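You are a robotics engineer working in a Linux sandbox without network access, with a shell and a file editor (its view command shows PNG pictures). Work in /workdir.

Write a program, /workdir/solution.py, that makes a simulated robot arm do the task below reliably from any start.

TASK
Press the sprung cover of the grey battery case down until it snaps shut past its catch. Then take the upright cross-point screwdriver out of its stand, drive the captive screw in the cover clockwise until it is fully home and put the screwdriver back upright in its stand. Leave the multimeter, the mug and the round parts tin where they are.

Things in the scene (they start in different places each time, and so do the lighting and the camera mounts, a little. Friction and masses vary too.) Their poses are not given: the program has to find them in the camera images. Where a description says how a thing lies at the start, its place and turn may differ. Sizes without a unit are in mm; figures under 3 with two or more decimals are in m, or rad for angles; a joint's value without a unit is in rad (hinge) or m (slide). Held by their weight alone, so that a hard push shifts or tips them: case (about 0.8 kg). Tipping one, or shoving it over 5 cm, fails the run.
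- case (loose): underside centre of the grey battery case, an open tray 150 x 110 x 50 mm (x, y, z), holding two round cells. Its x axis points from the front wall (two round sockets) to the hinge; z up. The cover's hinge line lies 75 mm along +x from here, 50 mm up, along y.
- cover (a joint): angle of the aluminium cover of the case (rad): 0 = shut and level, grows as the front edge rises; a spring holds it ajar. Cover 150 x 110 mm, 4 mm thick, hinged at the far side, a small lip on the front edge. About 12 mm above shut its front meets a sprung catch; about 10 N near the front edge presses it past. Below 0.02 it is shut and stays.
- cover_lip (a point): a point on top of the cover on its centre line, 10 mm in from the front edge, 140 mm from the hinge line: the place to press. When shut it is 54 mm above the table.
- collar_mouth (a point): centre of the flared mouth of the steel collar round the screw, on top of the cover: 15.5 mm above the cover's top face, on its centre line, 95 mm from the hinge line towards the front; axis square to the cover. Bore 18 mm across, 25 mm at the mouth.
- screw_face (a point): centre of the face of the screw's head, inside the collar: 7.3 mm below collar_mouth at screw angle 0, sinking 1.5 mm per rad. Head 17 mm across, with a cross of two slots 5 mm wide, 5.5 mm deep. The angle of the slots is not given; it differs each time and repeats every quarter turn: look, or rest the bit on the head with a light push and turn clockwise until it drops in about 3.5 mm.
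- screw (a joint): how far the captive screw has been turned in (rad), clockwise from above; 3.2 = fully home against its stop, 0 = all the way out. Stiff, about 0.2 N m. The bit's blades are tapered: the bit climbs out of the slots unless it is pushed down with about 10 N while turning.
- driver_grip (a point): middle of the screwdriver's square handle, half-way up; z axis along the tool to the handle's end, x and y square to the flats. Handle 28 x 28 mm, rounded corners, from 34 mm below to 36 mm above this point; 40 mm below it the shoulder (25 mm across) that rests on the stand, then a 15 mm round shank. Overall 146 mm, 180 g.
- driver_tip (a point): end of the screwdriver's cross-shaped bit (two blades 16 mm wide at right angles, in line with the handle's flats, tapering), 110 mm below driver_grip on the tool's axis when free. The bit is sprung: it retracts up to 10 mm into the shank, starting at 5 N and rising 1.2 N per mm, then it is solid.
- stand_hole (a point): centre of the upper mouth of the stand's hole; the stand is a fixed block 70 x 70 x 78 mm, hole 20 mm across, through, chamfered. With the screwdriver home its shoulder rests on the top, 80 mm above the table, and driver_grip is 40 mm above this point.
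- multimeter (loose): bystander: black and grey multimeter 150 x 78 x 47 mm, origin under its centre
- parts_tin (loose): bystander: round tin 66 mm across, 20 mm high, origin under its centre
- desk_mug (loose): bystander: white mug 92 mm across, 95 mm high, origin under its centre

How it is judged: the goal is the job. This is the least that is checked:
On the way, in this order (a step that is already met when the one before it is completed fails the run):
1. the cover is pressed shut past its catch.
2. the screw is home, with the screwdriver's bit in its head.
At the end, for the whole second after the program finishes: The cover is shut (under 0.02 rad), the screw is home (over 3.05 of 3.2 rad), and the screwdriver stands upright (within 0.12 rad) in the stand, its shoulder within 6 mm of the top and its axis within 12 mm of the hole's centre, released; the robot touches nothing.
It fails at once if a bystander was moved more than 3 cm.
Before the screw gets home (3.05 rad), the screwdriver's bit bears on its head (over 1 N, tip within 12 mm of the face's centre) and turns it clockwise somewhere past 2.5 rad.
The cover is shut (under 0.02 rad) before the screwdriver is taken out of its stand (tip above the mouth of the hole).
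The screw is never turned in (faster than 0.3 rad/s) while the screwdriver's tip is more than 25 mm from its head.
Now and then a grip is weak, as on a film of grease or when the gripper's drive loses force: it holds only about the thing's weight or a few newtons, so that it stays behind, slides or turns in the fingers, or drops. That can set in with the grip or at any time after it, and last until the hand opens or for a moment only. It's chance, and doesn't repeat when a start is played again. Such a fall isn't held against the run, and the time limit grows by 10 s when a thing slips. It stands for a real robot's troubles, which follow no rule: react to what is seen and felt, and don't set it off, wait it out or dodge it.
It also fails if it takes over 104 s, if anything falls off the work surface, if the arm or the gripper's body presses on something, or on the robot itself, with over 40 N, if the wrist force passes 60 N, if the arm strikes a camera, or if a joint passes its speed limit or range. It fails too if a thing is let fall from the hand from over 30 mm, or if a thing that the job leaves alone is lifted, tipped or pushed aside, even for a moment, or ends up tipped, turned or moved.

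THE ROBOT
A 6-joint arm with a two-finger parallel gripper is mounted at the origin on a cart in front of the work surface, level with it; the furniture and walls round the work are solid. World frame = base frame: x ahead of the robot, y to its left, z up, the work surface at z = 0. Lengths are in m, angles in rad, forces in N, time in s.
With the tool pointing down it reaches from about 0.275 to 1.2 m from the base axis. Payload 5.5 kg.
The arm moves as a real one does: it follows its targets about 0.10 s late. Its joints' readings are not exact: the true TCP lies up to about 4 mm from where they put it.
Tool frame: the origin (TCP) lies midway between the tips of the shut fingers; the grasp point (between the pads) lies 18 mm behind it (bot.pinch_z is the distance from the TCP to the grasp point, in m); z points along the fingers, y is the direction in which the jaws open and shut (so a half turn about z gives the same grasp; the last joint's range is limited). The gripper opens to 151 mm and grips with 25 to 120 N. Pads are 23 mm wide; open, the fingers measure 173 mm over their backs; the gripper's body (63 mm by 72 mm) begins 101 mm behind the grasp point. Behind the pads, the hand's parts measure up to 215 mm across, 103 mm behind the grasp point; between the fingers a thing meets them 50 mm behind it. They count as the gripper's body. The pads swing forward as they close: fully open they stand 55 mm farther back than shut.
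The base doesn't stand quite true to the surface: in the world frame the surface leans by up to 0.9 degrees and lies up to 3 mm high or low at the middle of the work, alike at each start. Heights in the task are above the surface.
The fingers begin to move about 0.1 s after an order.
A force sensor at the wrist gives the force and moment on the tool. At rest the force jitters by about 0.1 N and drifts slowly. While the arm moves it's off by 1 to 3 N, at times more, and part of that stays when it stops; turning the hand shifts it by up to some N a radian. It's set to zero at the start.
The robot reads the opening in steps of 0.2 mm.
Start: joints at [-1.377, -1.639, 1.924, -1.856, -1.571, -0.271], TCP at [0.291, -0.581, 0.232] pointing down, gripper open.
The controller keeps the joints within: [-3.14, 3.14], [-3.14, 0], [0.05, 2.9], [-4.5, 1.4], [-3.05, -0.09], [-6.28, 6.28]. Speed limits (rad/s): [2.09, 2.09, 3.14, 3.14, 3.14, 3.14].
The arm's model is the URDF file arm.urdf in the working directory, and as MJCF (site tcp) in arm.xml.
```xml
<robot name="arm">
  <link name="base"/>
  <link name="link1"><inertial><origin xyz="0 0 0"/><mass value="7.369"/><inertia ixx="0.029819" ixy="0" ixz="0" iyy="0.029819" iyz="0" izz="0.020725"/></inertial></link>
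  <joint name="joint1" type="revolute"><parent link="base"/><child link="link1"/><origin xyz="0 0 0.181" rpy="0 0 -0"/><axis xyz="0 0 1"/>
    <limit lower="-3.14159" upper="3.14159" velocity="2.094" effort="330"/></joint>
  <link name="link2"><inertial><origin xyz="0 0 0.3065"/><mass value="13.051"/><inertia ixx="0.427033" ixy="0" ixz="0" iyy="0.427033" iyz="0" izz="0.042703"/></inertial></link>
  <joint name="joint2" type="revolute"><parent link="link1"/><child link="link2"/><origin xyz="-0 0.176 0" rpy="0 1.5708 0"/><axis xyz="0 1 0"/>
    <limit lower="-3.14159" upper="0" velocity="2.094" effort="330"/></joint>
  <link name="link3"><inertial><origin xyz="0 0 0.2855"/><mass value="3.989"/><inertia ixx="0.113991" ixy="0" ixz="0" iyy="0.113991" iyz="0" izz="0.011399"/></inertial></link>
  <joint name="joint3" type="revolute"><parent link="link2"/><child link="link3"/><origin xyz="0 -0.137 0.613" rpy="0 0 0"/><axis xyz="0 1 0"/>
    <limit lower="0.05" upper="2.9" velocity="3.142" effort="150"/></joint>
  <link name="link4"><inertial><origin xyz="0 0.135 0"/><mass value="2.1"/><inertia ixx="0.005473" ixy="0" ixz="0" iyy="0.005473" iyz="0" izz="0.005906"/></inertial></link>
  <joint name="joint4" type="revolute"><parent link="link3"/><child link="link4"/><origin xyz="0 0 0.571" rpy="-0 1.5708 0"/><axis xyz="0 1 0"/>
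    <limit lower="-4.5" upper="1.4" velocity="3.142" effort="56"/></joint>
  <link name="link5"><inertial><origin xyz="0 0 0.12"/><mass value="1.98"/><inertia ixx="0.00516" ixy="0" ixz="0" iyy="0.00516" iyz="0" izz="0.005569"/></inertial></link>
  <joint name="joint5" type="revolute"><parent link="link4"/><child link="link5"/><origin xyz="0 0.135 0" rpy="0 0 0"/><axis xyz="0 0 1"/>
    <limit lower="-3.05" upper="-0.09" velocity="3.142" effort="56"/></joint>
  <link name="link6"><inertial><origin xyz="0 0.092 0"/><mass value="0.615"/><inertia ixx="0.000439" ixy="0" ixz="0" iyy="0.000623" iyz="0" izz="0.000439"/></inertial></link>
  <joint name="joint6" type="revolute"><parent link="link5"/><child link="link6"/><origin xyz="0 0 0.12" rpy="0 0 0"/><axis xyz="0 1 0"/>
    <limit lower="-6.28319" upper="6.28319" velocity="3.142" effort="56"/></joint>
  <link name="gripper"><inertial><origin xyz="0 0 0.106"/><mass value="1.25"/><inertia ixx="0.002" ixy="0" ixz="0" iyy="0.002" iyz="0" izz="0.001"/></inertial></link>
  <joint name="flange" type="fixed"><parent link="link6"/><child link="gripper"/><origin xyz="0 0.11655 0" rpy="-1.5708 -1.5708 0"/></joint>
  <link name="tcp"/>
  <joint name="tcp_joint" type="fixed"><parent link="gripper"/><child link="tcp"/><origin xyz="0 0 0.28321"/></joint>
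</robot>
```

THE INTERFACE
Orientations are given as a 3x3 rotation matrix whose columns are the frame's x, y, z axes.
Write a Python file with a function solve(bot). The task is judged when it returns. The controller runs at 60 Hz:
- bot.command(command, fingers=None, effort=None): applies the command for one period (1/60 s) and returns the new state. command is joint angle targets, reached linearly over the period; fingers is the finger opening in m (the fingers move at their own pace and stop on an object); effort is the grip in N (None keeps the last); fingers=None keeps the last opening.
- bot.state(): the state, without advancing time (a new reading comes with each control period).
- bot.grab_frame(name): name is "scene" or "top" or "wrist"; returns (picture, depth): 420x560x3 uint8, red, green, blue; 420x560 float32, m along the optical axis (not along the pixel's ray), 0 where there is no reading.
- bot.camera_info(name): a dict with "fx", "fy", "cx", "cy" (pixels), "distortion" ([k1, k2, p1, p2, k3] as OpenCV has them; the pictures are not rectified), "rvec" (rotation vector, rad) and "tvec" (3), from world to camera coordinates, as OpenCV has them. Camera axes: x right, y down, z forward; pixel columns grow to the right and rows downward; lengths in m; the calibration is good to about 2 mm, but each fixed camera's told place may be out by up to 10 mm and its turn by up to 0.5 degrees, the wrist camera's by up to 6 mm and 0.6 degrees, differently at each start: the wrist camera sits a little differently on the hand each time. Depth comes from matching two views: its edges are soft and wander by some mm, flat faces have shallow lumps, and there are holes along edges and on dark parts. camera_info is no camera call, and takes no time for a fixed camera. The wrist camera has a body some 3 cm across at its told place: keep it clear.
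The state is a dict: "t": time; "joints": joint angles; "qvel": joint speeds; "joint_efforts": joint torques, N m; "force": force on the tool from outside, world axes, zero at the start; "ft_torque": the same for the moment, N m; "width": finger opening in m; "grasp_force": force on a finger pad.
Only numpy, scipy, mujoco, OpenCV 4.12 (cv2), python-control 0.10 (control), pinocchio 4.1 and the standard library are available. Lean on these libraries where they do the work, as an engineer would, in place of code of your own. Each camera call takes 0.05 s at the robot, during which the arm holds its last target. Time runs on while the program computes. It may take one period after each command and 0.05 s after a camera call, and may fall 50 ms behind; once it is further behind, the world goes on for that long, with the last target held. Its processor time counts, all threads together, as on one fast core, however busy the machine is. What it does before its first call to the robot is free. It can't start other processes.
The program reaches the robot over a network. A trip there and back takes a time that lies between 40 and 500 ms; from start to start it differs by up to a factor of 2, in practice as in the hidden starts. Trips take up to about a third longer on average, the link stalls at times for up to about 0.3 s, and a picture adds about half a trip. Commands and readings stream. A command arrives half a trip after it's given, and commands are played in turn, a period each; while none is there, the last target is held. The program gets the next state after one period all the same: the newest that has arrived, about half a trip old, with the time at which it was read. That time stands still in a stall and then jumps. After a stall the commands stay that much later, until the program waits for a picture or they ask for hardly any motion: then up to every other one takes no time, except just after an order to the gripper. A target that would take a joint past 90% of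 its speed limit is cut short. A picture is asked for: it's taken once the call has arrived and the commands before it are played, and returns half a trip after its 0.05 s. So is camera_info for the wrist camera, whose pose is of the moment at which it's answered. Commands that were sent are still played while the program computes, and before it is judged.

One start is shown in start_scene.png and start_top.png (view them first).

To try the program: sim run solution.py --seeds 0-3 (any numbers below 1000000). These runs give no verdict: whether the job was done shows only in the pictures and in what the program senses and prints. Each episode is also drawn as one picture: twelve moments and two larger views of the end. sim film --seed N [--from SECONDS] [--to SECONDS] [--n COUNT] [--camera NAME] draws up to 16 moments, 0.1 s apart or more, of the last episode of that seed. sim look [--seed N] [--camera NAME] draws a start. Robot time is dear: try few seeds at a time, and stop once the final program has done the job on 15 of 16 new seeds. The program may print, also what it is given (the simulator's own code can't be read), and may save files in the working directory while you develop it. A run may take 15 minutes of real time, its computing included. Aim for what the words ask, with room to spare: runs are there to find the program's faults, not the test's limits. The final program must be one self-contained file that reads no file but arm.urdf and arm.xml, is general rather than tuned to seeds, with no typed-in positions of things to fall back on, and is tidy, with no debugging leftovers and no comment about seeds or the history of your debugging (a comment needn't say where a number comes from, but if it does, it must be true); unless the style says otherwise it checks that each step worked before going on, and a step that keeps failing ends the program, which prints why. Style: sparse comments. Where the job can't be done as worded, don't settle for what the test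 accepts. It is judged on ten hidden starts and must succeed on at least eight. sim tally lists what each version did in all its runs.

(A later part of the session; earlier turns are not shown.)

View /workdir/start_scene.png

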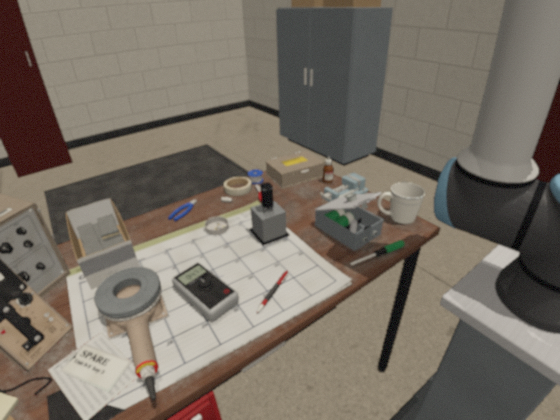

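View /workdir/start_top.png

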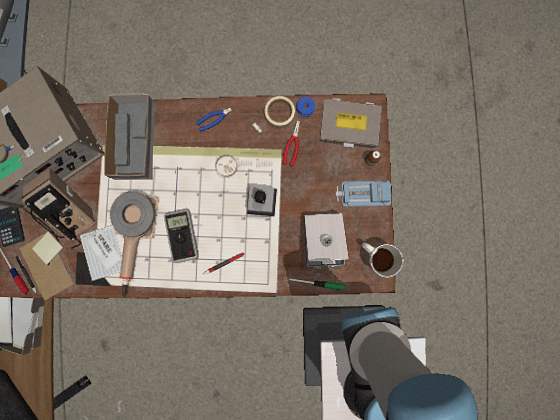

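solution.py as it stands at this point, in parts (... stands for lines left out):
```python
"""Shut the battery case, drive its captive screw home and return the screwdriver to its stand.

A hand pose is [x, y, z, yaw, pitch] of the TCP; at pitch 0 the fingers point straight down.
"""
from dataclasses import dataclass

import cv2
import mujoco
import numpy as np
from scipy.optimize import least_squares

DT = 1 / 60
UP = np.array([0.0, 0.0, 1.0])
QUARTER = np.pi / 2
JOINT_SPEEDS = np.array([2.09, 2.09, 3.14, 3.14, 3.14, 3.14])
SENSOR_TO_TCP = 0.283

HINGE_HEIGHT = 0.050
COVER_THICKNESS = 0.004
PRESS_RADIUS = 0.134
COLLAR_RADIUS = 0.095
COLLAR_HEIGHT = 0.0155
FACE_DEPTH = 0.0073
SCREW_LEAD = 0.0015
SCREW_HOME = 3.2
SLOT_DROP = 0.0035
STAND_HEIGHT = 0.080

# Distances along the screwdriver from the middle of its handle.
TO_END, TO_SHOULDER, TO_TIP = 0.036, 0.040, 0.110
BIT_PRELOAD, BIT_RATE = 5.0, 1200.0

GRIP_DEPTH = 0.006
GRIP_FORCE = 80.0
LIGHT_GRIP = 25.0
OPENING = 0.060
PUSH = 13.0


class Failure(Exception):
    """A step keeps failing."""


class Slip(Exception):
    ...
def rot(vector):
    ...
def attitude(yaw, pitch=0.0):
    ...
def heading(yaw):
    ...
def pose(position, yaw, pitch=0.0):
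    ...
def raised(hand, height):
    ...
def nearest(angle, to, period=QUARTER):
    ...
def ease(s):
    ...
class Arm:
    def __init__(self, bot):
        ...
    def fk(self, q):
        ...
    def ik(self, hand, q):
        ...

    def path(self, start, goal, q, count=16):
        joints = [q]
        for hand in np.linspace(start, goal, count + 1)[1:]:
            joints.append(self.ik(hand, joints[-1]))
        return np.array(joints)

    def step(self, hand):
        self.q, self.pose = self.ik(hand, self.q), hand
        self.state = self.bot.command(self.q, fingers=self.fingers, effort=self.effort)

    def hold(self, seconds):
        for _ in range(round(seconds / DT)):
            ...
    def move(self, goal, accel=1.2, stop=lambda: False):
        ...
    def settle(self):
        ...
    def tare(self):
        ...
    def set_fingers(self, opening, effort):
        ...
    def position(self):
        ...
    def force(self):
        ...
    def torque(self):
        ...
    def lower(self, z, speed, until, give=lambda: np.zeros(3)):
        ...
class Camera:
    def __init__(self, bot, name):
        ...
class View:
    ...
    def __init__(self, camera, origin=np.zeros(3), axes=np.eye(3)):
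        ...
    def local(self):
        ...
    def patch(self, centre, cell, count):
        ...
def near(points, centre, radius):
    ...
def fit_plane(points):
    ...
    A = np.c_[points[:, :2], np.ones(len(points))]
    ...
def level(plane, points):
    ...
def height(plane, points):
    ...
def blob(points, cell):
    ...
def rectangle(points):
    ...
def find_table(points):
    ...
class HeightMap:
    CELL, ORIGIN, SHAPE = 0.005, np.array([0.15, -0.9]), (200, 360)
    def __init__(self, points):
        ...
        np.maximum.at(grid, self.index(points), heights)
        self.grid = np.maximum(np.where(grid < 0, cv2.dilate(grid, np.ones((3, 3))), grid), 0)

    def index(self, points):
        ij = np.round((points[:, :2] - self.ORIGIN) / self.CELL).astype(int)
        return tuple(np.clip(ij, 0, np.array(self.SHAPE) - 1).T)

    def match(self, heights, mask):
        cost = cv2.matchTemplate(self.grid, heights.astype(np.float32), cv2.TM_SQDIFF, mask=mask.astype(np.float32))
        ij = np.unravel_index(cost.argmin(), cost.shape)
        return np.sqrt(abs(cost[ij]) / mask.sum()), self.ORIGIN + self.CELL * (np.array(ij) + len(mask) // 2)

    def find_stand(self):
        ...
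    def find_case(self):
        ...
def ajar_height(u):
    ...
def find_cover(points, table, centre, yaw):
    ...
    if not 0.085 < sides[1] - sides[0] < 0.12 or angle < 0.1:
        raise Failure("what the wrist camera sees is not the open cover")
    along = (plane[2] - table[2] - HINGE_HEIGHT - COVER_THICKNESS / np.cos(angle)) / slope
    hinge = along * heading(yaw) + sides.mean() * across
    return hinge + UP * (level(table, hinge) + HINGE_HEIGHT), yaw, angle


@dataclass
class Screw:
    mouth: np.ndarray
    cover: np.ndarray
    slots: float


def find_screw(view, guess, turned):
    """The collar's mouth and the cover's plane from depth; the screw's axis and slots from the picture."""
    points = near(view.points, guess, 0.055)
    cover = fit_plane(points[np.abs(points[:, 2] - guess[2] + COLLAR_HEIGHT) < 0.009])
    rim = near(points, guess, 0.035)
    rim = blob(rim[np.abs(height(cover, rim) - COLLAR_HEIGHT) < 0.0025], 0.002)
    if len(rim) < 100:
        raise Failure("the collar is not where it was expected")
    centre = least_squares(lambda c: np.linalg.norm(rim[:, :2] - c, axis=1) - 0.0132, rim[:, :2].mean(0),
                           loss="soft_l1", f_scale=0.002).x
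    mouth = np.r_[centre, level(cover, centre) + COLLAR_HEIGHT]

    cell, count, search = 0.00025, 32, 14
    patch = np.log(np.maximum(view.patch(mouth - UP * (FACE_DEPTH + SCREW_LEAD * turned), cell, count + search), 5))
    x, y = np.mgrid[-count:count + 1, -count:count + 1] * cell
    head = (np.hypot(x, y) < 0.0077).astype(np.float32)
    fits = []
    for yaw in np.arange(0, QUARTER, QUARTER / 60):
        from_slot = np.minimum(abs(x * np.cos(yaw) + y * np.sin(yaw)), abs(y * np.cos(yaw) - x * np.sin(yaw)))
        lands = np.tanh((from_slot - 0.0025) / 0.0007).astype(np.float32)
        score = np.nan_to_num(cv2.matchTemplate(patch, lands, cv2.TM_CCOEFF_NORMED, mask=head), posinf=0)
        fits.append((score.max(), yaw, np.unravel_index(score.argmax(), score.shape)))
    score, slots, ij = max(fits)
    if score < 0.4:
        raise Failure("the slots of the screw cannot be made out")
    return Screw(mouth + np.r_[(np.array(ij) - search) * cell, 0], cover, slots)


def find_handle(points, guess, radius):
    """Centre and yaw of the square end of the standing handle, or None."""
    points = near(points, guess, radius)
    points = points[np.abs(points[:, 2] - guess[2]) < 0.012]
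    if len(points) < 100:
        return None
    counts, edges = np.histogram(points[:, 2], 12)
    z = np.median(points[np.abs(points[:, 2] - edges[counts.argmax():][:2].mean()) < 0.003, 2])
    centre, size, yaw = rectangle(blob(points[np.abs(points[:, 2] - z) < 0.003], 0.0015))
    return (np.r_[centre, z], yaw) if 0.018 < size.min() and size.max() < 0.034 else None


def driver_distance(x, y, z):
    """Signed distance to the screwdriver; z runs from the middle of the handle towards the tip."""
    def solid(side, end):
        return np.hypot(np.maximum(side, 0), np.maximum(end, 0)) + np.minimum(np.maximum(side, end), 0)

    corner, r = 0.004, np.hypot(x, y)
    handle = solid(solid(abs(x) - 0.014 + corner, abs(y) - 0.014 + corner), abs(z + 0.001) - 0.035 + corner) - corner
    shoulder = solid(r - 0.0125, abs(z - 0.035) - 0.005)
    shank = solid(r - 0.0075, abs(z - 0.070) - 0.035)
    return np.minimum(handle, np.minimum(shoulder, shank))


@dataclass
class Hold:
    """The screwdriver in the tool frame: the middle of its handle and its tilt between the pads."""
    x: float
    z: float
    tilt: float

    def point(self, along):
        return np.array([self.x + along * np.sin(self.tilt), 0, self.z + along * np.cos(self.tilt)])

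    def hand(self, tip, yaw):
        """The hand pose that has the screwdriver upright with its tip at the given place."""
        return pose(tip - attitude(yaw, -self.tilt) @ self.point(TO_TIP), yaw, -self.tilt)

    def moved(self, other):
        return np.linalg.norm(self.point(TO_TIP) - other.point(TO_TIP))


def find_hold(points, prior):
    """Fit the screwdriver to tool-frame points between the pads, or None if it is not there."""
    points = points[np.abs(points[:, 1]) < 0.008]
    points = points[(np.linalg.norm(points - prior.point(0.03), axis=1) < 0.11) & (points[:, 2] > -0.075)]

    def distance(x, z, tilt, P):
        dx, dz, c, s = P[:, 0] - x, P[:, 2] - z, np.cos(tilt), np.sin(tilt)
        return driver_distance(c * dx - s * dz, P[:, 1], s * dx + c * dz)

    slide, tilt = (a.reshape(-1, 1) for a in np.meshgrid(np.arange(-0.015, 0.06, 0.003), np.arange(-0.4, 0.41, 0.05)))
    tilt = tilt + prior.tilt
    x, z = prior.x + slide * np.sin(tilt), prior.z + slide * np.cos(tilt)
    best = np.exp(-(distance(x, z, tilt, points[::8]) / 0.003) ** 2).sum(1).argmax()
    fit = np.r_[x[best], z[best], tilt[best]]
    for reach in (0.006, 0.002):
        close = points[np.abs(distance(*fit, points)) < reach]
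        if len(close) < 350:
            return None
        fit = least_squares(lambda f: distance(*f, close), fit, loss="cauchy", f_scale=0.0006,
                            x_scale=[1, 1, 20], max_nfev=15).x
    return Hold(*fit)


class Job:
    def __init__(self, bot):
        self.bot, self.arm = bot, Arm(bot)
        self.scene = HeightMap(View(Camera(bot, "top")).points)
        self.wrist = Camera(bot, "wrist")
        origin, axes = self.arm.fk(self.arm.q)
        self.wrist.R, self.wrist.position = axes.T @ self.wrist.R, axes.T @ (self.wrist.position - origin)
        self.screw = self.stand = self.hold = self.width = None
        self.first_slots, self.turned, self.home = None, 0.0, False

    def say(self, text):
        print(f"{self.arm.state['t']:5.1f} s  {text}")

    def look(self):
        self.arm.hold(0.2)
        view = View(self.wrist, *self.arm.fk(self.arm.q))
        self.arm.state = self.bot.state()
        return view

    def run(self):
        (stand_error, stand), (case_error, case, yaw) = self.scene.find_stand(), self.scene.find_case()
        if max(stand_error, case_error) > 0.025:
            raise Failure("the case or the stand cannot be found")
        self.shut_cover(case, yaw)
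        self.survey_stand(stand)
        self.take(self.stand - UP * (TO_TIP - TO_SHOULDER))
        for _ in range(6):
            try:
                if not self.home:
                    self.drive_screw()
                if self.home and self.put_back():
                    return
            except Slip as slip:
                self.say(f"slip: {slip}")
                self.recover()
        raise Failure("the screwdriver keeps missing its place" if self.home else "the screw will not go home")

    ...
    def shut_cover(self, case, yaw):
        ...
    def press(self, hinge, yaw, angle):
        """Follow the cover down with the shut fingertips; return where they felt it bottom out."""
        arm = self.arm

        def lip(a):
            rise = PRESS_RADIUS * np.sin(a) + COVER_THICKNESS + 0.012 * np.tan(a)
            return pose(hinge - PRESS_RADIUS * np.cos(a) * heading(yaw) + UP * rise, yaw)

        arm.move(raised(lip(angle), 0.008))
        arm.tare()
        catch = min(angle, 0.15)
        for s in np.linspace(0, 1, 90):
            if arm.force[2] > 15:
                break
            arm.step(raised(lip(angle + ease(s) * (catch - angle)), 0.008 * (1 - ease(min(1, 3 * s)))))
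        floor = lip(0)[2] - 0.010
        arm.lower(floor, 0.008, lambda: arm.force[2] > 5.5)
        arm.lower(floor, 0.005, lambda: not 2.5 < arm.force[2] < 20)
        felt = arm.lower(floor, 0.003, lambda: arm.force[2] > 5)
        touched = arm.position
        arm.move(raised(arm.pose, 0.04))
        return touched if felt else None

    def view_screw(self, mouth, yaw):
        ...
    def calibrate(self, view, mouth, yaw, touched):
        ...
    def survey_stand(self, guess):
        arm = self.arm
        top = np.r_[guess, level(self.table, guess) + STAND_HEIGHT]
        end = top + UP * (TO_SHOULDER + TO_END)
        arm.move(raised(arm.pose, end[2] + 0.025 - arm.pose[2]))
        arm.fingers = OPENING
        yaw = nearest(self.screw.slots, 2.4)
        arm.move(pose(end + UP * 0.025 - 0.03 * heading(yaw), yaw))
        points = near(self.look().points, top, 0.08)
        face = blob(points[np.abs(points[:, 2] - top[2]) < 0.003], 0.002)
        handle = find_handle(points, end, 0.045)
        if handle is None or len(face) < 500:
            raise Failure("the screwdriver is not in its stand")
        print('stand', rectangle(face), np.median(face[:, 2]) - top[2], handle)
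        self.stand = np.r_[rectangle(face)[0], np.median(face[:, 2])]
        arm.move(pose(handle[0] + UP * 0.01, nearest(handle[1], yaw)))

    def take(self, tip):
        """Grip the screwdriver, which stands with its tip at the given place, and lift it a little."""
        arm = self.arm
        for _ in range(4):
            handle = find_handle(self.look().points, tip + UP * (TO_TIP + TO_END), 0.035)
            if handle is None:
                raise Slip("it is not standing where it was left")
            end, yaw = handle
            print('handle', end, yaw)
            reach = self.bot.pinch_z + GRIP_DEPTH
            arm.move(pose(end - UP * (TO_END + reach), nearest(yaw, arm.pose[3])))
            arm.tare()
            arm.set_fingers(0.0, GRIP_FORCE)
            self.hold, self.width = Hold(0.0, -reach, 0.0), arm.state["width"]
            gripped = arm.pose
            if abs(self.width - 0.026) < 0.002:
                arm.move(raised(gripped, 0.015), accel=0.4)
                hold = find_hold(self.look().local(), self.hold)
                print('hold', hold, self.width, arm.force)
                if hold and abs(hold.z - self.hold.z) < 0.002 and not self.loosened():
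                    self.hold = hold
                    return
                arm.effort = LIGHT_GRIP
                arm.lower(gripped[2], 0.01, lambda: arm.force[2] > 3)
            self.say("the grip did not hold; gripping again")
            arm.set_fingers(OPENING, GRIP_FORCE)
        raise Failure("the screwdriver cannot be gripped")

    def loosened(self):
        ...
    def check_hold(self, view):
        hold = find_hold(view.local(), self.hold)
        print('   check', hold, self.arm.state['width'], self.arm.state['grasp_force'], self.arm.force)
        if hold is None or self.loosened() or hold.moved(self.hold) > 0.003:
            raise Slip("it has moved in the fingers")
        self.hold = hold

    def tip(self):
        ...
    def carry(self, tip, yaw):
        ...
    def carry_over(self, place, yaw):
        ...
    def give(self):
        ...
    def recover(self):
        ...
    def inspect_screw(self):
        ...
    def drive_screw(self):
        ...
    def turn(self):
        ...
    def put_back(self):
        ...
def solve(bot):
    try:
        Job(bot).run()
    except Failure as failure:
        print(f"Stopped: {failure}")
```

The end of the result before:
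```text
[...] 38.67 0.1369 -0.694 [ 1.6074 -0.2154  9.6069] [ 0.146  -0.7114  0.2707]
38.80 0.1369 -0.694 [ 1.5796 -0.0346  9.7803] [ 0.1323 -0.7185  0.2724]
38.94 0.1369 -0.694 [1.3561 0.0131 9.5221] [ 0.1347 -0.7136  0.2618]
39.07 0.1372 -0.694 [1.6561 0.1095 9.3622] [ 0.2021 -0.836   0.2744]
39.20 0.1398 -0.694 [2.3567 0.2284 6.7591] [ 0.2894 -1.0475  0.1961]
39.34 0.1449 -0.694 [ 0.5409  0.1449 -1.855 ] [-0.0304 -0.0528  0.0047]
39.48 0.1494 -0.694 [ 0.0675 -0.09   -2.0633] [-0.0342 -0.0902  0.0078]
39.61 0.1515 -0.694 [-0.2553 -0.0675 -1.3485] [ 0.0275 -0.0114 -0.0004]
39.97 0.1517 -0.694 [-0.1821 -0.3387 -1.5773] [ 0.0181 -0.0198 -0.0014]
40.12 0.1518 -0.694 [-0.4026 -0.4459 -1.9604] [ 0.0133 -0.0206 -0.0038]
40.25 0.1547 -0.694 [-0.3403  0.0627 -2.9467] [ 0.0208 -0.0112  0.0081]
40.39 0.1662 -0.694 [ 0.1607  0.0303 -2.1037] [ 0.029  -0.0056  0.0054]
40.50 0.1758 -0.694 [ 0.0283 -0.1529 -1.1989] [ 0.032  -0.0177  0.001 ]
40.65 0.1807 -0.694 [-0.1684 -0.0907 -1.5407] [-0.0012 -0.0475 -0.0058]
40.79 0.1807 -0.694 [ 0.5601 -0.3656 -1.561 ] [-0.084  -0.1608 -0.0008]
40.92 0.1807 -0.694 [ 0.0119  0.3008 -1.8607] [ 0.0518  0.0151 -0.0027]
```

```bash
cd /workdir; python3 - <<'E'
s=open('head.py').read()
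s=s.replace("    print('score',score,np.array(ij)-search)\n","")
s=s.replace("SLOT_DROP = 0.0035","SLOT_DROP = 0.005").replace("PUSH = 13.0","# Well over the 10 N that keep the bit in: the push also keeps the loose case from turning.\nPUSH = 22.0")
s=s.replace("BIT_PRELOAD, BIT_RATE = 5.0, 1200.0","BIT_PRELOAD, BIT_RATE, BIT_TRAVEL = 5.0, 1200.0, 0.010")
s=s.replace("HINGE_HEIGHT = 0.050","CASE_HALF = np.array([0.075, 0.055])\nHINGE_HEIGHT = 0.050")
s=s.replace("COVER_THICKNESS = 0.004","COVER_THICKNESS = 0.004\nCASE_HEIGHT = HINGE_HEIGHT + COVER_THICKNESS")
s=s.replace("OPENING = 0.060","OPENING = 0.060\nNARROW_OPENING = 0.046")
a=s.index("@dataclass\nclass Screw"); b=s.index("def find_handle(")
s=s[:a]+'''@dataclass
class Screw:
    mouth: np.ndarray
    case_yaw: float
    slots: float
    angle: float

    def seat(self):
        return self.mouth - UP * (FACE_DEPTH + SCREW_LEAD * self.angle + SLOT_DROP)


def find_slots(view, face):
    """Centre and yaw of the cross on the screw's face, from the picture."""
    cell, count, search = 0.00025, 32, 12
    patch = np.log(np.maximum(view.patch(face, cell, count + search), 5))
    x, y = np.mgrid[-count:count + 1, -count:count + 1] * cell
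    head = (np.hypot(x, y) < 0.0077).astype(np.float32)
    fits = []
    for yaw in np.arange(0, QUARTER, QUARTER / 45):
        lands = np.tanh((from_slots(x, y, yaw) - 0.0025) / 0.0007).astype(np.float32)
        score = cv2.matchTemplate(patch, lands, cv2.TM_CCOEFF_NORMED, mask=head)
        # The slots look dark at first and light once their floor has sunk into the cover.
        score = np.abs(np.nan_to_num(score, posinf=0, neginf=0))
        fits.append((score.max(), yaw, np.unravel_index(score.argmax(), score.shape)))
    _, yaw, ij = max(fits)
    return face[:2] + (np.array(ij) - search) * cell, yaw


def from_slots(x, y, yaw):
    return np.minimum(abs(x * np.cos(yaw) + y * np.sin(yaw)), abs(y * np.cos(yaw) - x * np.sin(yaw)))


def find_screw(view, guess):
    """Measure the screw near a guess; its angle, from how far it has sunk, is rough."""
    points = near(view.points, guess.mouth, 0.12)
    points = points[np.abs(points[:, 2] - guess.mouth[2]) < 0.03]
    around = near(points, guess.mouth, 0.055)
    cover = fit_plane(around[np.abs(around[:, 2] - guess.mouth[2] + COLLAR_HEIGHT) < 0.009])
    rim = blob(around[np.abs(height(cover, around) - COLLAR_HEIGHT) < 0.0025], 0.002)
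    if len(rim) < 100:
        raise Failure("the collar is not where it was expected")
    centre = least_squares(lambda c: np.linalg.norm(rim[:, :2] - c, axis=1) - 0.0132, rim[:, :2].mean(0),
                           loss="soft_l1", f_scale=0.002).x
    z = level(cover, centre) + COLLAR_HEIGHT
    centre, slots = find_slots(view, np.r_[centre, z - FACE_DEPTH - SCREW_LEAD * guess.angle])
    head = near(points, centre, 0.0075)
    lands = head[from_slots(*(head[:, :2] - centre).T, slots) > 0.0035]
    if len(lands) < 8:
        raise Failure("the screw's head cannot be seen")
    angle = (COLLAR_HEIGHT - FACE_DEPTH - np.median(height(cover, lands))) / SCREW_LEAD
    case_yaw = rectangle(blob(points[np.abs(height(cover, points)) < 0.003], 0.003))[2]
    return Screw(np.r_[centre, z], nearest(case_yaw, guess.case_yaw), slots, np.clip(angle, 0, SCREW_HOME))


'''+s[b:]
s=s.replace('''    def match(self''','''    def paint(self, centre, yaw, half, value):
        offset = np.moveaxis(np.indices(self.SHAPE), 0, -1) * self.CELL + self.ORIGIN - centre[:2]
        self.grid[(np.abs(offset @ rot([0, 0, yaw])[:2, :2]) < half).all(-1)] = value

    def heights(self, points):
        """The highest level within a few cells of each point."""
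        return cv2.dilate(self.grid, np.ones((5, 5)))[self.index(points)]

    def match(self''')
s+='''

def find_fallen(points, scene, table):
    """Middle of the handle and direction to the tip of the lying screwdriver, or None."""
    points = points[(height(table, points) > 0.006) & (height(table, points) < 0.17)]
    new = blob(points[height(table, points) > scene.heights(points) + 0.010], 0.004)
    if len(new) < 150:
        return None
    middle = new.mean(0)
    axis = np.linalg.svd(new - middle, full_matrices=False)[2][0]
    points = near(points, middle, 0.13)
    points = points[height(table, points) > np.minimum(scene.heights(points), height(table, middle) - 0.02) + 0.005]
    points = points[::max(1, len(points) // 1500)]

    def distance(fit, P):
        return driver_distance(*((P - fit[:3]) @ attitude(fit[3], fit[4]) @ rot([0, 0, fit[5]])).T)

    def score(fit):
        return np.exp(-(distance(fit, points) / 0.002) ** 2).sum()

    fits = []
    for d in (axis, -axis):
        starts = [np.r_[middle - 0.011 * UP + slide * d, np.arctan2(d[1], d[0]), np.arccos(-d[2]), 0]
                  for slide in np.arange(-0.04, 0.021, 0.005)]
        fit = max(starts, key=score)
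        for reach in (0.012, 0.004):
            close = points[np.abs(distance(fit, points)) < reach]
            if len(close) > 20:
                fit = least_squares(distance, fit, args=(close,), loss="cauchy", f_scale=0.0012,
                                    x_scale=[1, 1, 1, 20, 20, 50], max_nfev=20).x
        fits.append(fit)
    fit = max(fits, key=score)
    if np.mean(np.abs(distance(fit, new)) < 0.004) < 0.6:
        return None
    return fit[:3], attitude(fit[3], fit[4])[:, 2]


def hand_touches(hand, points):
    """Whether points lie in boxes round the nearly shut fingers, their links, the body, the wrist or the camera."""
    local = (points - hand[:3]) @ attitude(*hand[3:])
    boxes = (((0, 0, -0.022), (0.013, 0.036, 0.018)), ((0, 0, -0.085), (0.024, 0.062, 0.045)),
             ((0, 0, -0.2), (0.045, 0.05, 0.09)), ((0, 0, -0.38), (0.07, 0.07, 0.1)),
             ((0.098, 0.016, -0.223), (0.03, 0.03, 0.03)))
    return any((np.abs(local - centre) < half).all(1).sum() > 5 for centre, half in boxes)
'''
s=s.replace('''    def step(self, hand):''','''    def reaches(self, *poses):
        start, q = self.pose, self.q
        try:
            for goal in poses:
                start, q = goal, self.path(start, goal, q)[-1]
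        except Failure:
            return False
        return True

    def step(self, hand):''')
open('head.py','w').write(s)
E
cat > job.py <<'E'


class Job:
    def __init__(self, bot):
        self.bot, self.arm = bot, Arm(bot)
        self.overview = View(Camera(bot, "top")).points
        self.scene = HeightMap(self.overview)
        self.wrist = Camera(bot, "wrist")
        origin, axes = self.arm.fk(self.arm.q)
        self.wrist.R, self.wrist.position = axes.T @ self.wrist.R, axes.T @ (self.wrist.position - origin)
        self.table = self.screw = self.stand = None
        self.hold = self.width = None
        self.in_collar = self.stop_felt = self.home = False

    def say(self, text):
        print(f"{self.arm.state['t']:5.1f} s  {text}")

    def look(self):
        self.arm.hold(0.2)
        view = View(self.wrist, *self.arm.fk(self.arm.q))
        self.arm.state = self.bot.state()
        return view

    def run(self):
        (stand_error, stand), (case_error, case, yaw) = self.scene.find_stand(), self.scene.find_case()
        if max(stand_error, case_error) > 0.025:
            raise Failure("the case or the stand cannot be found")
        self.calibrate(*self.shut_cover(case, yaw))
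        self.survey_stand(stand)
        slipped = False
        for _ in range(24):
            try:
                if slipped:
                    self.recover()
                    slipped = False
                elif self.advance():
                    return
            except Slip as slip:
                self.say(f"slip: {slip}")
                slipped = True
        raise Failure("the screwdriver will not go back into its stand" if self.home else "the screw will not go home")

    def advance(self):
        """Do the next step; True once the job is done."""
        if self.hold is None and self.in_collar:
            self.take()
        elif self.stop_felt and not self.home:
            self.confirm_home()
        elif self.hold is None and self.home:
            end, _ = self.find_standing()
            if abs(end[2] - self.stand[2] - TO_SHOULDER - TO_END) < 0.004:
                self.say(f"done: the screwdriver stands {1000 * np.linalg.norm((end - self.stand)[:2]):.1f} mm off centre")
                return True
            self.take()
        elif self.hold is None:
            self.take()
        elif self.home:
            self.put_back()
        else:
            self.drive_screw()
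        return False

    # The cover

    def shut_cover(self, case, yaw):
        arm = self.arm
        arm.fingers, arm.effort = 0.0, GRIP_FORCE
        arm.move(pose(np.r_[case, 0.23] - 0.05 * heading(yaw), yaw))
        points = self.look().points
        hinge, yaw, angle = find_cover(points, find_table(near(points, case, 0.25)), case, yaw)
        middle = hinge - CASE_HALF[0] * heading(yaw)
        for limit in (18, 24, 30):
            bottom = self.press(hinge, yaw, angle, limit)
            view = self.look()
            points = near(view.points[view.local()[:, 2] > 0.005], middle, 0.25)
            cover = near(points, middle, 0.05)
            cover = fit_plane(cover[cover[:, 2] > hinge[2] - 0.005])
            angle = np.arctan((find_table(points) - cover)[:2] @ heading(yaw)[:2])
            self.say(f"pressed: the cover stands at {angle:.3f} rad")
            if angle < 0.02:
                return hinge, yaw, bottom
        raise Failure("the cover does not stay shut")

    def press(self, hinge, yaw, angle, limit):
        """Follow the cover down with the shut fingertips; return where they felt it bottom out."""
        arm = self.arm

        def lip(a):
            rise = PRESS_RADIUS * np.sin(a) + COVER_THICKNESS + 0.012 * np.tan(a)
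            return pose(hinge - PRESS_RADIUS * np.cos(a) * heading(yaw) + UP * rise, yaw)

        above_catch = 0.15
        angle = max(angle, above_catch)
        arm.move(raised(lip(angle), 0.008))
        arm.tare()
        for s in np.linspace(0, 1, 90):
            if arm.force[2] > 15:
                break
            arm.step(raised(lip(angle + ease(s) * (above_catch - angle)), 0.008 * (1 - ease(min(1, 3 * s)))))
        floor = lip(0)[2] - 0.010
        # The force rises on the catch, falls past it and rises again on the rim of the case.
        arm.lower(floor, 0.007, lambda: arm.force[2] > 5.5)
        arm.lower(floor, 0.005, lambda: not 2.5 < arm.force[2] < limit)
        arm.lower(floor, 0.003, lambda: arm.force[2] > 5)
        bottom = arm.position
        arm.move(raised(arm.pose, 0.05))
        return bottom

    def view_screw(self, mouth, yaw):
        self.arm.move(pose(mouth + UP * 0.035 - 0.04 * heading(yaw), yaw))
        return self.look()

    def calibrate(self, hinge, yaw, bottom):
        """Correct the wrist camera's mount from two opposite views of the screw and the felt height of the cover."""
        guess = Screw(hinge - COLLAR_RADIUS * heading(yaw) + UP * (COVER_THICKNESS + COLLAR_HEIGHT), yaw, 0.0, 1.0)
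        first, second = (self.view_screw(guess.mouth, y) for y in (yaw, yaw + np.pi))
        a, b = find_screw(first, guess), find_screw(second, guess)
        tables = [find_table(near(view.points, guess.mouth, 0.25)) for view in (first, second)]
        self.table = np.mean(tables, axis=0)
        rise = np.clip(height(self.table, bottom) - CASE_HEIGHT, -0.008, 0.008)
        self.table[2] += rise
        self.screw = Screw((a.mouth + b.mouth) / 2 + UP * rise, a.case_yaw, a.slots, (a.angle + b.angle) / 2)
        lean = (tables[0] - tables[1]) / 2
        turn = rot(first.axes.T @ [-lean[1], lean[0], 0])
        seen, true = ((mouth - first.origin) @ first.axes for mouth in (a.mouth, self.screw.mouth))
        self.wrist.R, self.wrist.position = turn @ self.wrist.R, turn @ (self.wrist.position - seen) + true
        self.say(f"the screw starts at about {self.screw.angle:.1f} rad")
        print('   calib', lean, true - seen, a, b)  #DBG

    # Holding the screwdriver

    def hover(self, place, yaw):
        """Bring the open hand to just above and behind the handle's end at the place."""
        arm = self.arm
        z = place[2] + 0.02
        if arm.pose[2] < z - 0.005:
            arm.move(raised(arm.pose, z - arm.pose[2]))
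        arm.fingers = OPENING
        arm.move(pose(np.r_[place[:2], z] - 0.02 * heading(yaw), yaw))

    def survey_stand(self, guess):
        top = np.r_[guess, level(self.table, guess) + STAND_HEIGHT]
        self.hover(top + UP * (TO_SHOULDER + TO_END), nearest(self.screw.slots, 2.4))
        points = near(self.look().points, top, 0.08)
        face = blob(points[np.abs(points[:, 2] - top[2]) < 0.005], 0.002)
        handle = find_handle(points, top + UP * (TO_SHOULDER + TO_END), 0.045)
        if handle is None or len(face) < 500:
            raise Failure("the screwdriver is not in its stand")
        z = np.median(face[:, 2])
        centre, size, _ = rectangle(face[np.abs(face[:, 2] - z) < 0.003])
        self.stand = np.r_[centre if np.abs(size - 0.07).max() < 0.006 else handle[0][:2], z]
        self.scene.shift(self.stand[:2] - guess)
        self.hover(handle[0], nearest(handle[1], self.arm.pose[3]))
        print('   stand', self.stand, size, handle)  #DBG

    def resting_tip(self):
        return self.screw.seat() if self.in_collar else self.stand - UP * (TO_TIP - TO_SHOULDER)

    def find_standing(self):
        end = self.resting_tip() + UP * (TO_TIP + TO_END)
        if np.linalg.norm(self.arm.pose[:2] - end[:2]) > 0.04 or abs(self.arm.pose[4]) > 0.1:
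            self.hover(end, nearest(0.0, np.clip(self.arm.pose[3], -1, 3)))
        for _ in range(2):
            handle = find_handle(self.look().points, end, 0.04)
            if handle:
                return handle
        raise Slip("it is not standing where it was left")

    def take(self):
        """Grip the standing screwdriver and check on a short lift that it comes along."""
        arm = self.arm
        end, yaw = self.find_standing()
        reach = self.bot.pinch_z + GRIP_DEPTH
        grip = pose(end - UP * (TO_END + reach), nearest(yaw, arm.pose[3]))
        arm.move(pose(np.r_[grip[:2], arm.pose[2]], grip[3]))
        arm.move(grip)
        self.close_on(Hold(0.0, -reach, 0.0))
        arm.move(raised(grip, 0.006 if self.in_collar else 0.015), accel=0.4)
        hold = find_hold(self.look().local(), self.hold)
        print('   take', end, yaw, hold, self.width)  #DBG
        if hold is None or self.loosened() or abs(hold.z + reach) > 0.0025:
            raise Slip("it did not come along with the hand")
        self.hold = hold
        self.say("holding the screwdriver")

    def close_on(self, hold):
        self.arm.set_fingers(0.0, GRIP_FORCE)
        self.hold, self.width = hold, self.arm.state["width"]
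        if abs(self.width - 0.026) > 0.003:
            raise Slip("the pads are not on the handle's flats")

    def release(self):
        self.arm.set_fingers(OPENING, LIGHT_GRIP)
        self.hold = None

    def loosened(self):
        """With self.width None, a weak grip is put up with for as long as the handle stays between the pads."""
        state = self.arm.state
        if self.width is None:
            return state["width"] < 0.02
        return abs(state["width"] - self.width) > 0.0015 or state["grasp_force"] < 0.4 * GRIP_FORCE

    def check_hold(self, view):
        hold = find_hold(view.local(), self.hold)
        print('   check', hold, self.arm.state['width'], self.arm.state['grasp_force'])  #DBG
        if hold is None or self.loosened() or (self.width and hold.moved(self.hold) > 0.003):
            raise Slip("it has moved in the fingers")
        self.hold = hold

    def tip(self):
        return self.arm.pose[:3] + attitude(*self.arm.pose[3:]) @ self.hold.point(TO_TIP)

    def carry(self, tip, yaw):
        def stop():
            return self.loosened() or np.linalg.norm(self.arm.state["force"]) > 12

        if not self.arm.move(self.hold.hand(tip, yaw), accel=0.6, stop=stop):
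            raise Slip("the grip has changed or the screwdriver has met something")

    def carry_over(self, place, yaw):
        """Take the tip up clear of the stand, then across to above the place."""
        clear = self.stand[2] + 0.016
        if self.tip()[2] < clear - 0.003:
            self.carry(np.r_[self.tip()[:2], clear], self.arm.pose[3])
            self.check_hold(self.look())
        self.in_collar = False
        self.carry(np.r_[place[:2], clear], yaw)

    def give(self):
        """Sideways speed that yields to the force on the bit; the wrist's moment shows that force best."""
        arm = self.arm
        r = attitude(*arm.pose[3:]) @ (self.hold.point(TO_TIP) + UP * SENSOR_TO_TCP)
        force = np.array([arm.torque[1] + r[0] * arm.force[2], r[1] * arm.force[2] - arm.torque[0], 0]) / r[2]
        size = np.linalg.norm(force)
        return force / max(size, 1e-9) * np.clip(0.0004 * (size - 0.5), 0, 0.002)

    # The screw

    def inspect_screw(self, yaw):
        if self.hold is None:
            self.hover(np.r_[self.screw.mouth[:2], self.stand[2] + TO_SHOULDER + TO_END], yaw)
            view = self.view_screw(self.screw.mouth, yaw)
        else:
            self.carry_over(self.screw.mouth - 0.03 * heading(yaw), yaw)
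            view = self.look()
            self.check_hold(view)
        self.screw = find_screw(view, self.screw)
        print('   screw', self.screw)  #DBG

    def drive_screw(self):
        arm = self.arm
        self.inspect_screw(nearest(self.screw.slots, np.clip(arm.pose[3], 0.8, 3.0)))
        yaw = nearest(self.screw.slots, arm.pose[3])
        self.carry(np.r_[self.screw.mouth[:2], self.tip()[2] - 0.01], yaw)
        self.carry(self.screw.mouth + UP * 0.003, yaw)
        arm.tare()
        self.in_collar = True
        seat = self.hold.hand(self.screw.seat(), yaw)[2]
        touched = arm.lower(seat - 0.006, 0.008, lambda: arm.force[2] > 7, self.give)
        print('   contact', arm.state['t'], arm.position[2] + self.retraction() - seat, arm.force)  #DBG
        if not touched:
            raise Slip("it gives way when pushed")
        if arm.position[2] + self.retraction() - seat > SLOT_DROP + 0.003:
            self.say("the bit is caught on the collar")
        else:
            self.turn_screw(seat)
        self.relieve()
        arm.move(raised(arm.pose, 0.007), accel=0.2)
        self.check_hold(self.look())

    def retraction(self):
        return np.clip((self.arm.force[2] - BIT_PRELOAD) / BIT_RATE, 0, BIT_TRAVEL)

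    def relieve(self):
        """Rise until the bit's spring is about to let go."""
        arm = self.arm
        if arm.force[2] > BIT_PRELOAD:
            arm.move(raised(arm.pose, arm.position[2] + self.retraction() + 0.001 - arm.pose[2]), accel=0.1)
            arm.settle()

    def turn_screw(self, seat):
        """Push hard and turn clockwise until the torque steps up at the screw's stop."""
        arm = self.arm
        if not arm.lower(seat - BIT_TRAVEL - 0.004, 0.004, lambda: arm.force[2] > 15.5, self.give):
            raise Slip("it gives way when pushed")
        tip, start, start_angle = self.tip(), arm.pose[3], self.screw.angle
        yaw, rate, driven = start, 0.0, 0.0
        recent, running = [], []
        for _ in range(round(25 / DT)):
            push = arm.force[2]
            recent = recent[-4:] + [arm.torque[2]]
            torque = np.median(recent)
            engaged = torque > 0.1
            if self.loosened() or push < 12.5 or arm.pose[2] < seat - BIT_TRAVEL - SCREW_LEAD * driven - 0.007:
                raise Slip("it gives way while turning")
            if engaged:
                driven += rate * DT
                running.append(torque)
                self.screw.angle = min(SCREW_HOME, start_angle + driven)
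            usual = np.median(running) if len(running) > 45 else np.inf
            if torque > min(usual + 0.06, 0.32):
                self.stop_felt = True
                self.say(f"felt the stop after {driven:.2f} rad: {torque:.2f} N m against {np.median(running):.2f}")
                return
            if start_angle + driven > SCREW_HOME + 0.8 or start - yaw - driven > 2 or push > 40:
                break
            wanted = 0.0 if push < 16 else 0.5 if start_angle + driven < 2.2 and start_angle < 1.9 else 0.22
            rate += np.clip(wanted - rate, -DT, DT)
            yaw -= rate * DT
            sink = np.clip(0.00015 * (PUSH - push), -0.003, 0.0015) + engaged * SCREW_LEAD * rate
            tip = tip + (self.give() - UP * sink) * DT
            arm.step(self.hold.hand(tip, yaw))
        self.say("no stop felt")

    def confirm_home(self):
        self.inspect_screw(self.arm.pose[3])
        self.home = self.stop_felt = self.screw.angle > 2.75
        self.say(f"the screw's depth shows about {self.screw.angle:.1f} rad")

    # Back to the stand

    def put_back(self, yaw=None):
        arm = self.arm
        yaw = arm.pose[3] if yaw is None else yaw
        tip = self.tip()
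        if np.linalg.norm((tip - self.stand)[:2]) > 0.008 or tip[2] > self.stand[2] - 0.005:
            self.carry_over(self.stand, yaw)
            self.check_hold(self.look())
            self.carry(self.stand + UP * 0.005, yaw)
        # A light grip lets the handle slide rather than jam if it lands early.
        arm.effort, self.width = LIGHT_GRIP, None
        arm.tare()
        rest = arm.pose[2] - (self.tip() - self.resting_tip())[2]
        for above, speed in ((0.058, 0.015), (0.006, 0.035), (-0.003, 0.005)):
            if arm.lower(min(arm.pose[2], rest + above), speed, lambda: arm.force[2] > 4.5, self.give):
                break
        print('   put', arm.state['t'], arm.position[2] - rest, arm.force)  #DBG
        if arm.position[2] > rest + 0.02:
            arm.effort = GRIP_FORCE
            arm.move(raised(arm.pose, 0.012), accel=0.4)
            raise Slip("it is caught on the stand")
        self.release()
        if arm.pose[4] < -0.1:
            arm.move(arm.pose - pose(0.06 * attitude(*arm.pose[3:])[:, 2], 0))
        arm.move(raised(arm.pose, self.stand[2] + TO_SHOULDER + TO_END + 0.02 - arm.pose[2]))

    # Slips

    def recover(self):
        """Get the screwdriver standing free in the collar or the stand, ready for a fresh grip."""
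        arm = self.arm
        self.width = None
        arm.settle()
        if self.in_collar:
            self.relieve()
        hold = self.hold and not self.loosened() and find_hold(self.look().local(), self.hold)
        print('   recover', hold, arm.state['width'], arm.state['grasp_force'], self.in_collar)  #DBG
        if not hold:
            self.release()
            self.search()
            return
        self.hold = hold
        gap = self.tip() - self.screw.seat()
        self.in_collar = np.linalg.norm(gap[:2]) < 0.012 and self.tip()[2] < self.screw.mouth[2]
        if self.in_collar:
            arm.lower(arm.pose[2] - max(gap[2], 0), 0.01, lambda: arm.state["force"][2] > 3)
            self.release()
        else:
            self.put_back()

    def search(self):
        """Find the lost screwdriver from above; if it lies somewhere, stand it in the stand."""
        arm = self.arm
        case = self.screw.mouth + (COLLAR_RADIUS - CASE_HALF[0]) * heading(self.screw.case_yaw)
        self.scene.paint(case, self.screw.case_yaw, CASE_HALF + 0.005, CASE_HEIGHT)
        self.scene.paint(self.screw.mouth, 0, 0.01, CASE_HEIGHT + COLLAR_HEIGHT)
        self.scene.paint(self.stand, 0, 0.03, STAND_HEIGHT)
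        lost = np.r_[arm.pose[:2], 0.27]
        arm.move(raised(arm.pose, lost[2] - arm.pose[2]))
        for turn in (0, -1, 1, 2):
            yaw = np.clip(arm.pose[3], -1, 3) if turn == 0 else first_yaw + turn * QUARTER
            first_yaw = yaw if turn == 0 else first_yaw
            arm.move(pose(lost - 0.06 * heading(yaw), yaw))
            view = self.look()
            points = view.points[view.local()[:, 2] > 0.05]
            for self.in_collar in (True, False):
                end = self.resting_tip() + UP * (TO_TIP + TO_END)
                if find_handle(points, end, 0.04):
                    self.hover(end, yaw)
                    return
            fallen = find_fallen(near(points, lost, 0.35), self.scene, self.table)
            if fallen:
                self.pick_up(*fallen)
                return
        raise Failure("the screwdriver is lost")

    def pick_up(self, middle, axis):
        """Grip the lying handle with the hand leaning over its end, and swing it upright."""
        arm = self.arm
        yaw = nearest(np.arctan2(axis[1], axis[0]), np.clip(arm.pose[3], -1, 1.5), 2 * np.pi)
        arm.fingers = NARROW_OPENING
        arm.move(pose(np.r_[middle[:2], 0.2] - 0.04 * heading(yaw), yaw))
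        view = self.look()
        points = view.points[view.local()[:, 2] > 0.01]
        middle, axis = find_fallen(near(points, middle, 0.15), self.scene, self.table) or (middle, axis)
        yaw, slant = nearest(np.arctan2(axis[1], axis[0]), yaw, 2 * np.pi), np.arccos(-axis[2])
        self.say(f"the screwdriver lies at {middle.round(3)}")
        others = driver_distance(*((points - middle) @ attitude(yaw, slant)).T) > 0.008
        obstacles = np.r_[points[others][::3], self.surroundings(0.12, middle)]
        for tilt, along in product((0.85, 1.05, 0.65, 1.25), (0.008, -0.008, 0.02, -0.02)):
            R = attitude(yaw, slant - tilt)
            grip = pose(middle + along * axis + 0.005 * R[:, 2], yaw, slant - tilt)
            approach = grip - pose(0.07 * R[:, 2], 0)
            above = raised(approach, 0.2 - approach[2])
            if not any(hand_touches(p, obstacles) for p in (grip, approach)) and arm.reaches(above, approach, grip):
                break
        else:
            raise Failure("the fingers cannot get at the fallen screwdriver")
        print('   pick', axis, tilt, along)  #DBG
        arm.move(above)
        arm.move(approach)
        arm.move(grip - pose(0.008 * R[:, 2], 0))
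        arm.move(grip, accel=0.05)
        x, _, z = (middle - grip[:3]) @ R
        self.close_on(Hold(x, z, tilt))
        self.width = None
        if not arm.move(raised(grip, 0.23 - grip[2]), accel=0.6, stop=self.loosened):
            raise Slip("it has fallen again")
        self.check_hold(self.look())
        obstacles = self.surroundings(0.06, self.stand)
        for yaw in sorted(np.arange(-3.6, 4.3, 0.3), key=lambda y: abs(y - arm.pose[3])):
            over, down = (self.hold.hand(self.stand + UP * z, yaw) for z in (0.05, TO_SHOULDER - TO_TIP))
            if not hand_touches(raised(down, -0.015), obstacles) and arm.reaches(over, down):
                self.carry(self.stand + UP * 0.05, yaw)
                self.put_back(yaw)
                return
        raise Failure("the arm cannot stand the screwdriver up")

    def surroundings(self, radius, centre):
        """What the top camera saw on the table, apart from what is within radius of centre."""
        points = near(self.overview, centre, 0.5)
        return points[(np.abs(points[:, 2] - 0.12) < 0.11) & (np.linalg.norm((points - centre)[:, :2], axis=1) > radius)]


def solve(bot):
    try:
        Job(bot).run()
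    except Failure as failure:
        print(f"Stopped: {failure}")
E
python3 - <<'E'
s=open('/workdir/head.py').read()
s=s.replace("from dataclasses import dataclass\n","from dataclasses import dataclass\nfrom itertools import product\n")
s=s.replace('''    def paint(self''','''    def shift(self, offset):
        self.grid = np.roll(self.grid, np.round(offset / self.CELL).astype(int), axis=(0, 1))

    def paint(self''')
open('/workdir/head.py','w').write(s)
E
cat > mk.sh <<'E'
cat head.py job.py | grep -v '#DBG' > solution.py
(cat head.py job.py ${2:-/dev/null}; echo "TAG='$1'; np.set_printoptions(precision=4,suppress=True,legacy='1.25')"; cat rec.py) > dev.py
E
sh mk.sh b; sim run dev.py --seeds 4-5
```

```text
seed 4: ran (67.01 s, 0.88 s of it while the program computed)
  peaks (forces smoothed over 0.04 s; joint_speed as a share of its limit): {'wrist_N': 24.02, 'joint_speed': 0.64}
  printed:
     11.6 s  pressed: the cover stands at 0.010 rad
     15.6 s  the screw starts at about 1.7 rad
       calib [-0.0041  0.001   0.0019] [-0.0013 -0.0001 -0.0034] Screw(mouth=array([0.4602, 0.1517, 0.0689]), case_yaw=0.6140528422857584, slots=0.3839724354387525, angle=1.4755388707945598) Screw(mouth=array([0.4579, 0.1504, 0.0687]), case_yaw=0.6142787449252244, slots=0.3490658503988659, angle=1.824544523450373)
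       stand [0.5436 0.3357 0.0809] [0.0698 0.0681] (array([0.5419, 0.3375, 0.1559]), 1.5325237724532588)
       take [0.5428 0.338  0.1561] 1.5490016822239607 Hold(x=-0.001494439276752947, z=-0.023446318815279976, tilt=0.0002142959894184315) 0.026062
     22.4 s  holding the screwdriver
       check Hold(x=-0.0014385583951025305, z=-0.023436434695079864, tilt=-0.008485033021962395) 0.025896 78.96600671295118
       check Hold(x=-0.0014249672971304386, z=-0.02342198025740837, tilt=-0.005436207043903814) 0.025896 78.9577531205424
       screw Screw(mouth=array([0.46  , 0.1505, 0.0725]), case_yaw=0.6141340021199786, slots=0.3490658503988659, angle=1.5555813209583436)
       contact 29.9417 -0.001155921884033878 [-1.9162 -0.5319  7.2557]
     33.3 s  felt the stop after 0.19 rad: 0.20 N m against 0.11
       check Hold(x=-0.0014196175784528305, z=-0.0233753656105925, tilt=-0.0043405373915039935) 0.025896 80.04059912334014
       check Hold(x=-0.0014284677193676402, z=-0.023534192372163754, tilt=-0.0038199215912468197) 0.025896 80.03886767165625
       check Hold(x=-0.0015145818738083686, z=-0.023435082665837347, tilt=-0.004621815541032929) 0.025896 80.03794891095822
       screw Screw(mouth=array([0.4577, 0.1507, 0.0728]), case_yaw=0.5536882348584501, slots=0.13962634015954636, angle=1.6758124536189838)
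     37.7 s  the screw's depth shows about 1.7 rad
       check Hold(x=-0.0014678390555714314, z=-0.02347625194176209, tilt=0.001953961378996982) 0.025896 80.00926485719731
       screw Screw(mouth=array([0.4579, 0.1506, 0.0728]), case_yaw=0.552595772889786, slots=0.13962634015954636, angle=1.8292346704939233)
       contact 43.0 -0.0013265902059558798 [-2.6283  0.6363  7.1254]
     52.3 s  felt the stop after 1.70 rad: 0.28 N m against 0.21
       check Hold(x=-0.0014015139900548275, z=-0.023440981887190657, tilt=-0.0009986273655793276) 0.025896 80.0179033449183
       check Hold(x=-0.0013712568996645468, z=-0.023433476715928523, tilt=-0.0011603290874779525) 0.025896 80.03518284304164
       check Hold(x=-0.001380870582513086, z=-0.0234867915044856, tilt=-0.00505269475722331) 0.025896 80.03334105613476
       screw Screw(mouth=array([0.4566, 0.152 , 0.0727]), case_yaw=0.4964986480827343, slots=0.20943951023931956, angle=3.063905579213539)
     56.3 s  the screw's depth shows about 3.1 rad
       check Hold(x=-0.0014273263133853418, z=-0.0234395845856849, tilt=-0.0006196864790387011) 0.025896 80.02723185950458
       put 63.8417 -0.0006981964041408856 [-1.087  -0.4982  4.6451]
     65.5 s  done: the screwdriver stands 2.3 mm off centre
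    saved data/b_30854.pkl
seed 5: ran (51.53 s, 0.57 s of it while the program computed)
  peaks (forces smoothed over 0.04 s; joint_speed as a share of its limit): {'wrist_N': 25.0, 'joint_speed': 0.64}
  printed:
     11.3 s  pressed: the cover stands at 0.007 rad
     15.4 s  the screw starts at about 1.6 rad
       calib [ 0.0002 -0.0002  0.0002] [-0.0047 -0.0021 -0.004 ] Screw(mouth=array([0.4833, 0.1945, 0.0679]), case_yaw=0.0777701211728199, slots=1.0122909661567112, angle=1.5608727209597526) Screw(mouth=array([0.4735, 0.1978, 0.0676]), case_yaw=0.07442289386724019, slots=1.0122909661567112, angle=1.6038378422523019)
       stand [0.4772 0.398  0.0799] [0.0685 0.0691] (array([0.4764, 0.3989, 0.1556]), 0.9811108758511452)
       take [0.4764 0.3988 0.1557] 0.9918307650289866 Hold(x=-0.0010933172767997896, z=-0.024273974573121738, tilt=0.0012380432272411498) 0.025896
     20.9 s  holding the screwdriver
       check Hold(x=-0.0010507769592334034, z=-0.02430958410539805, tilt=-0.012878848774499357) 0.025896 80.14519572257996
       check Hold(x=-0.0011663161357188163, z=-0.02423643840725177, tilt=-0.0104920064880606) 0.025896 80.13787865638733
       screw Screw(mouth=array([0.4792, 0.1957, 0.0713]), case_yaw=0.08785640271543947, slots=1.0122909661567112, angle=1.3801337878365354)
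       contact 28.15 0.00021523540930362683 [-0.5436 -1.2379  7.039 ]
     37.1 s  felt the stop after 1.86 rad: 0.30 N m against 0.23
       check Hold(x=-0.0010948789587276455, z=-0.024308168769755376, tilt=-0.006930545895856218) 0.025896 80.17518281936646
       check Hold(x=-0.0012515464012995913, z=-0.024295328181522177, tilt=-0.011339951032867569) 0.025896 80.19219160079956
       check Hold(x=-0.0011857563513807006, z=-0.024263489738955736, tilt=-0.010107763509664495) 0.025896 80.19122958183289
       screw Screw(mouth=array([0.4781, 0.1963, 0.0715]), case_yaw=0.05375295632010432, slots=0.9773843811168246, angle=3.0297849080735593)
     41.2 s  the screw's depth shows about 3.0 rad
       check Hold(x=-0.0011979937633268742, z=-0.02425391903039289, tilt=-0.009884995650907539) 0.025896 80.2005136013031
       put 48.4083 0.0005662472090554455 [-1.7104 -0.7897  7.2763]
     50.1 s  done: the screwdriver stands 2.6 mm off centre
    saved data/b_30616.pkl
seed 4 drawn, picture: /workdir/pics/film_10_4.png
seed 5 drawn, picture: /workdir/pics/film_10_5.png
2 run
```

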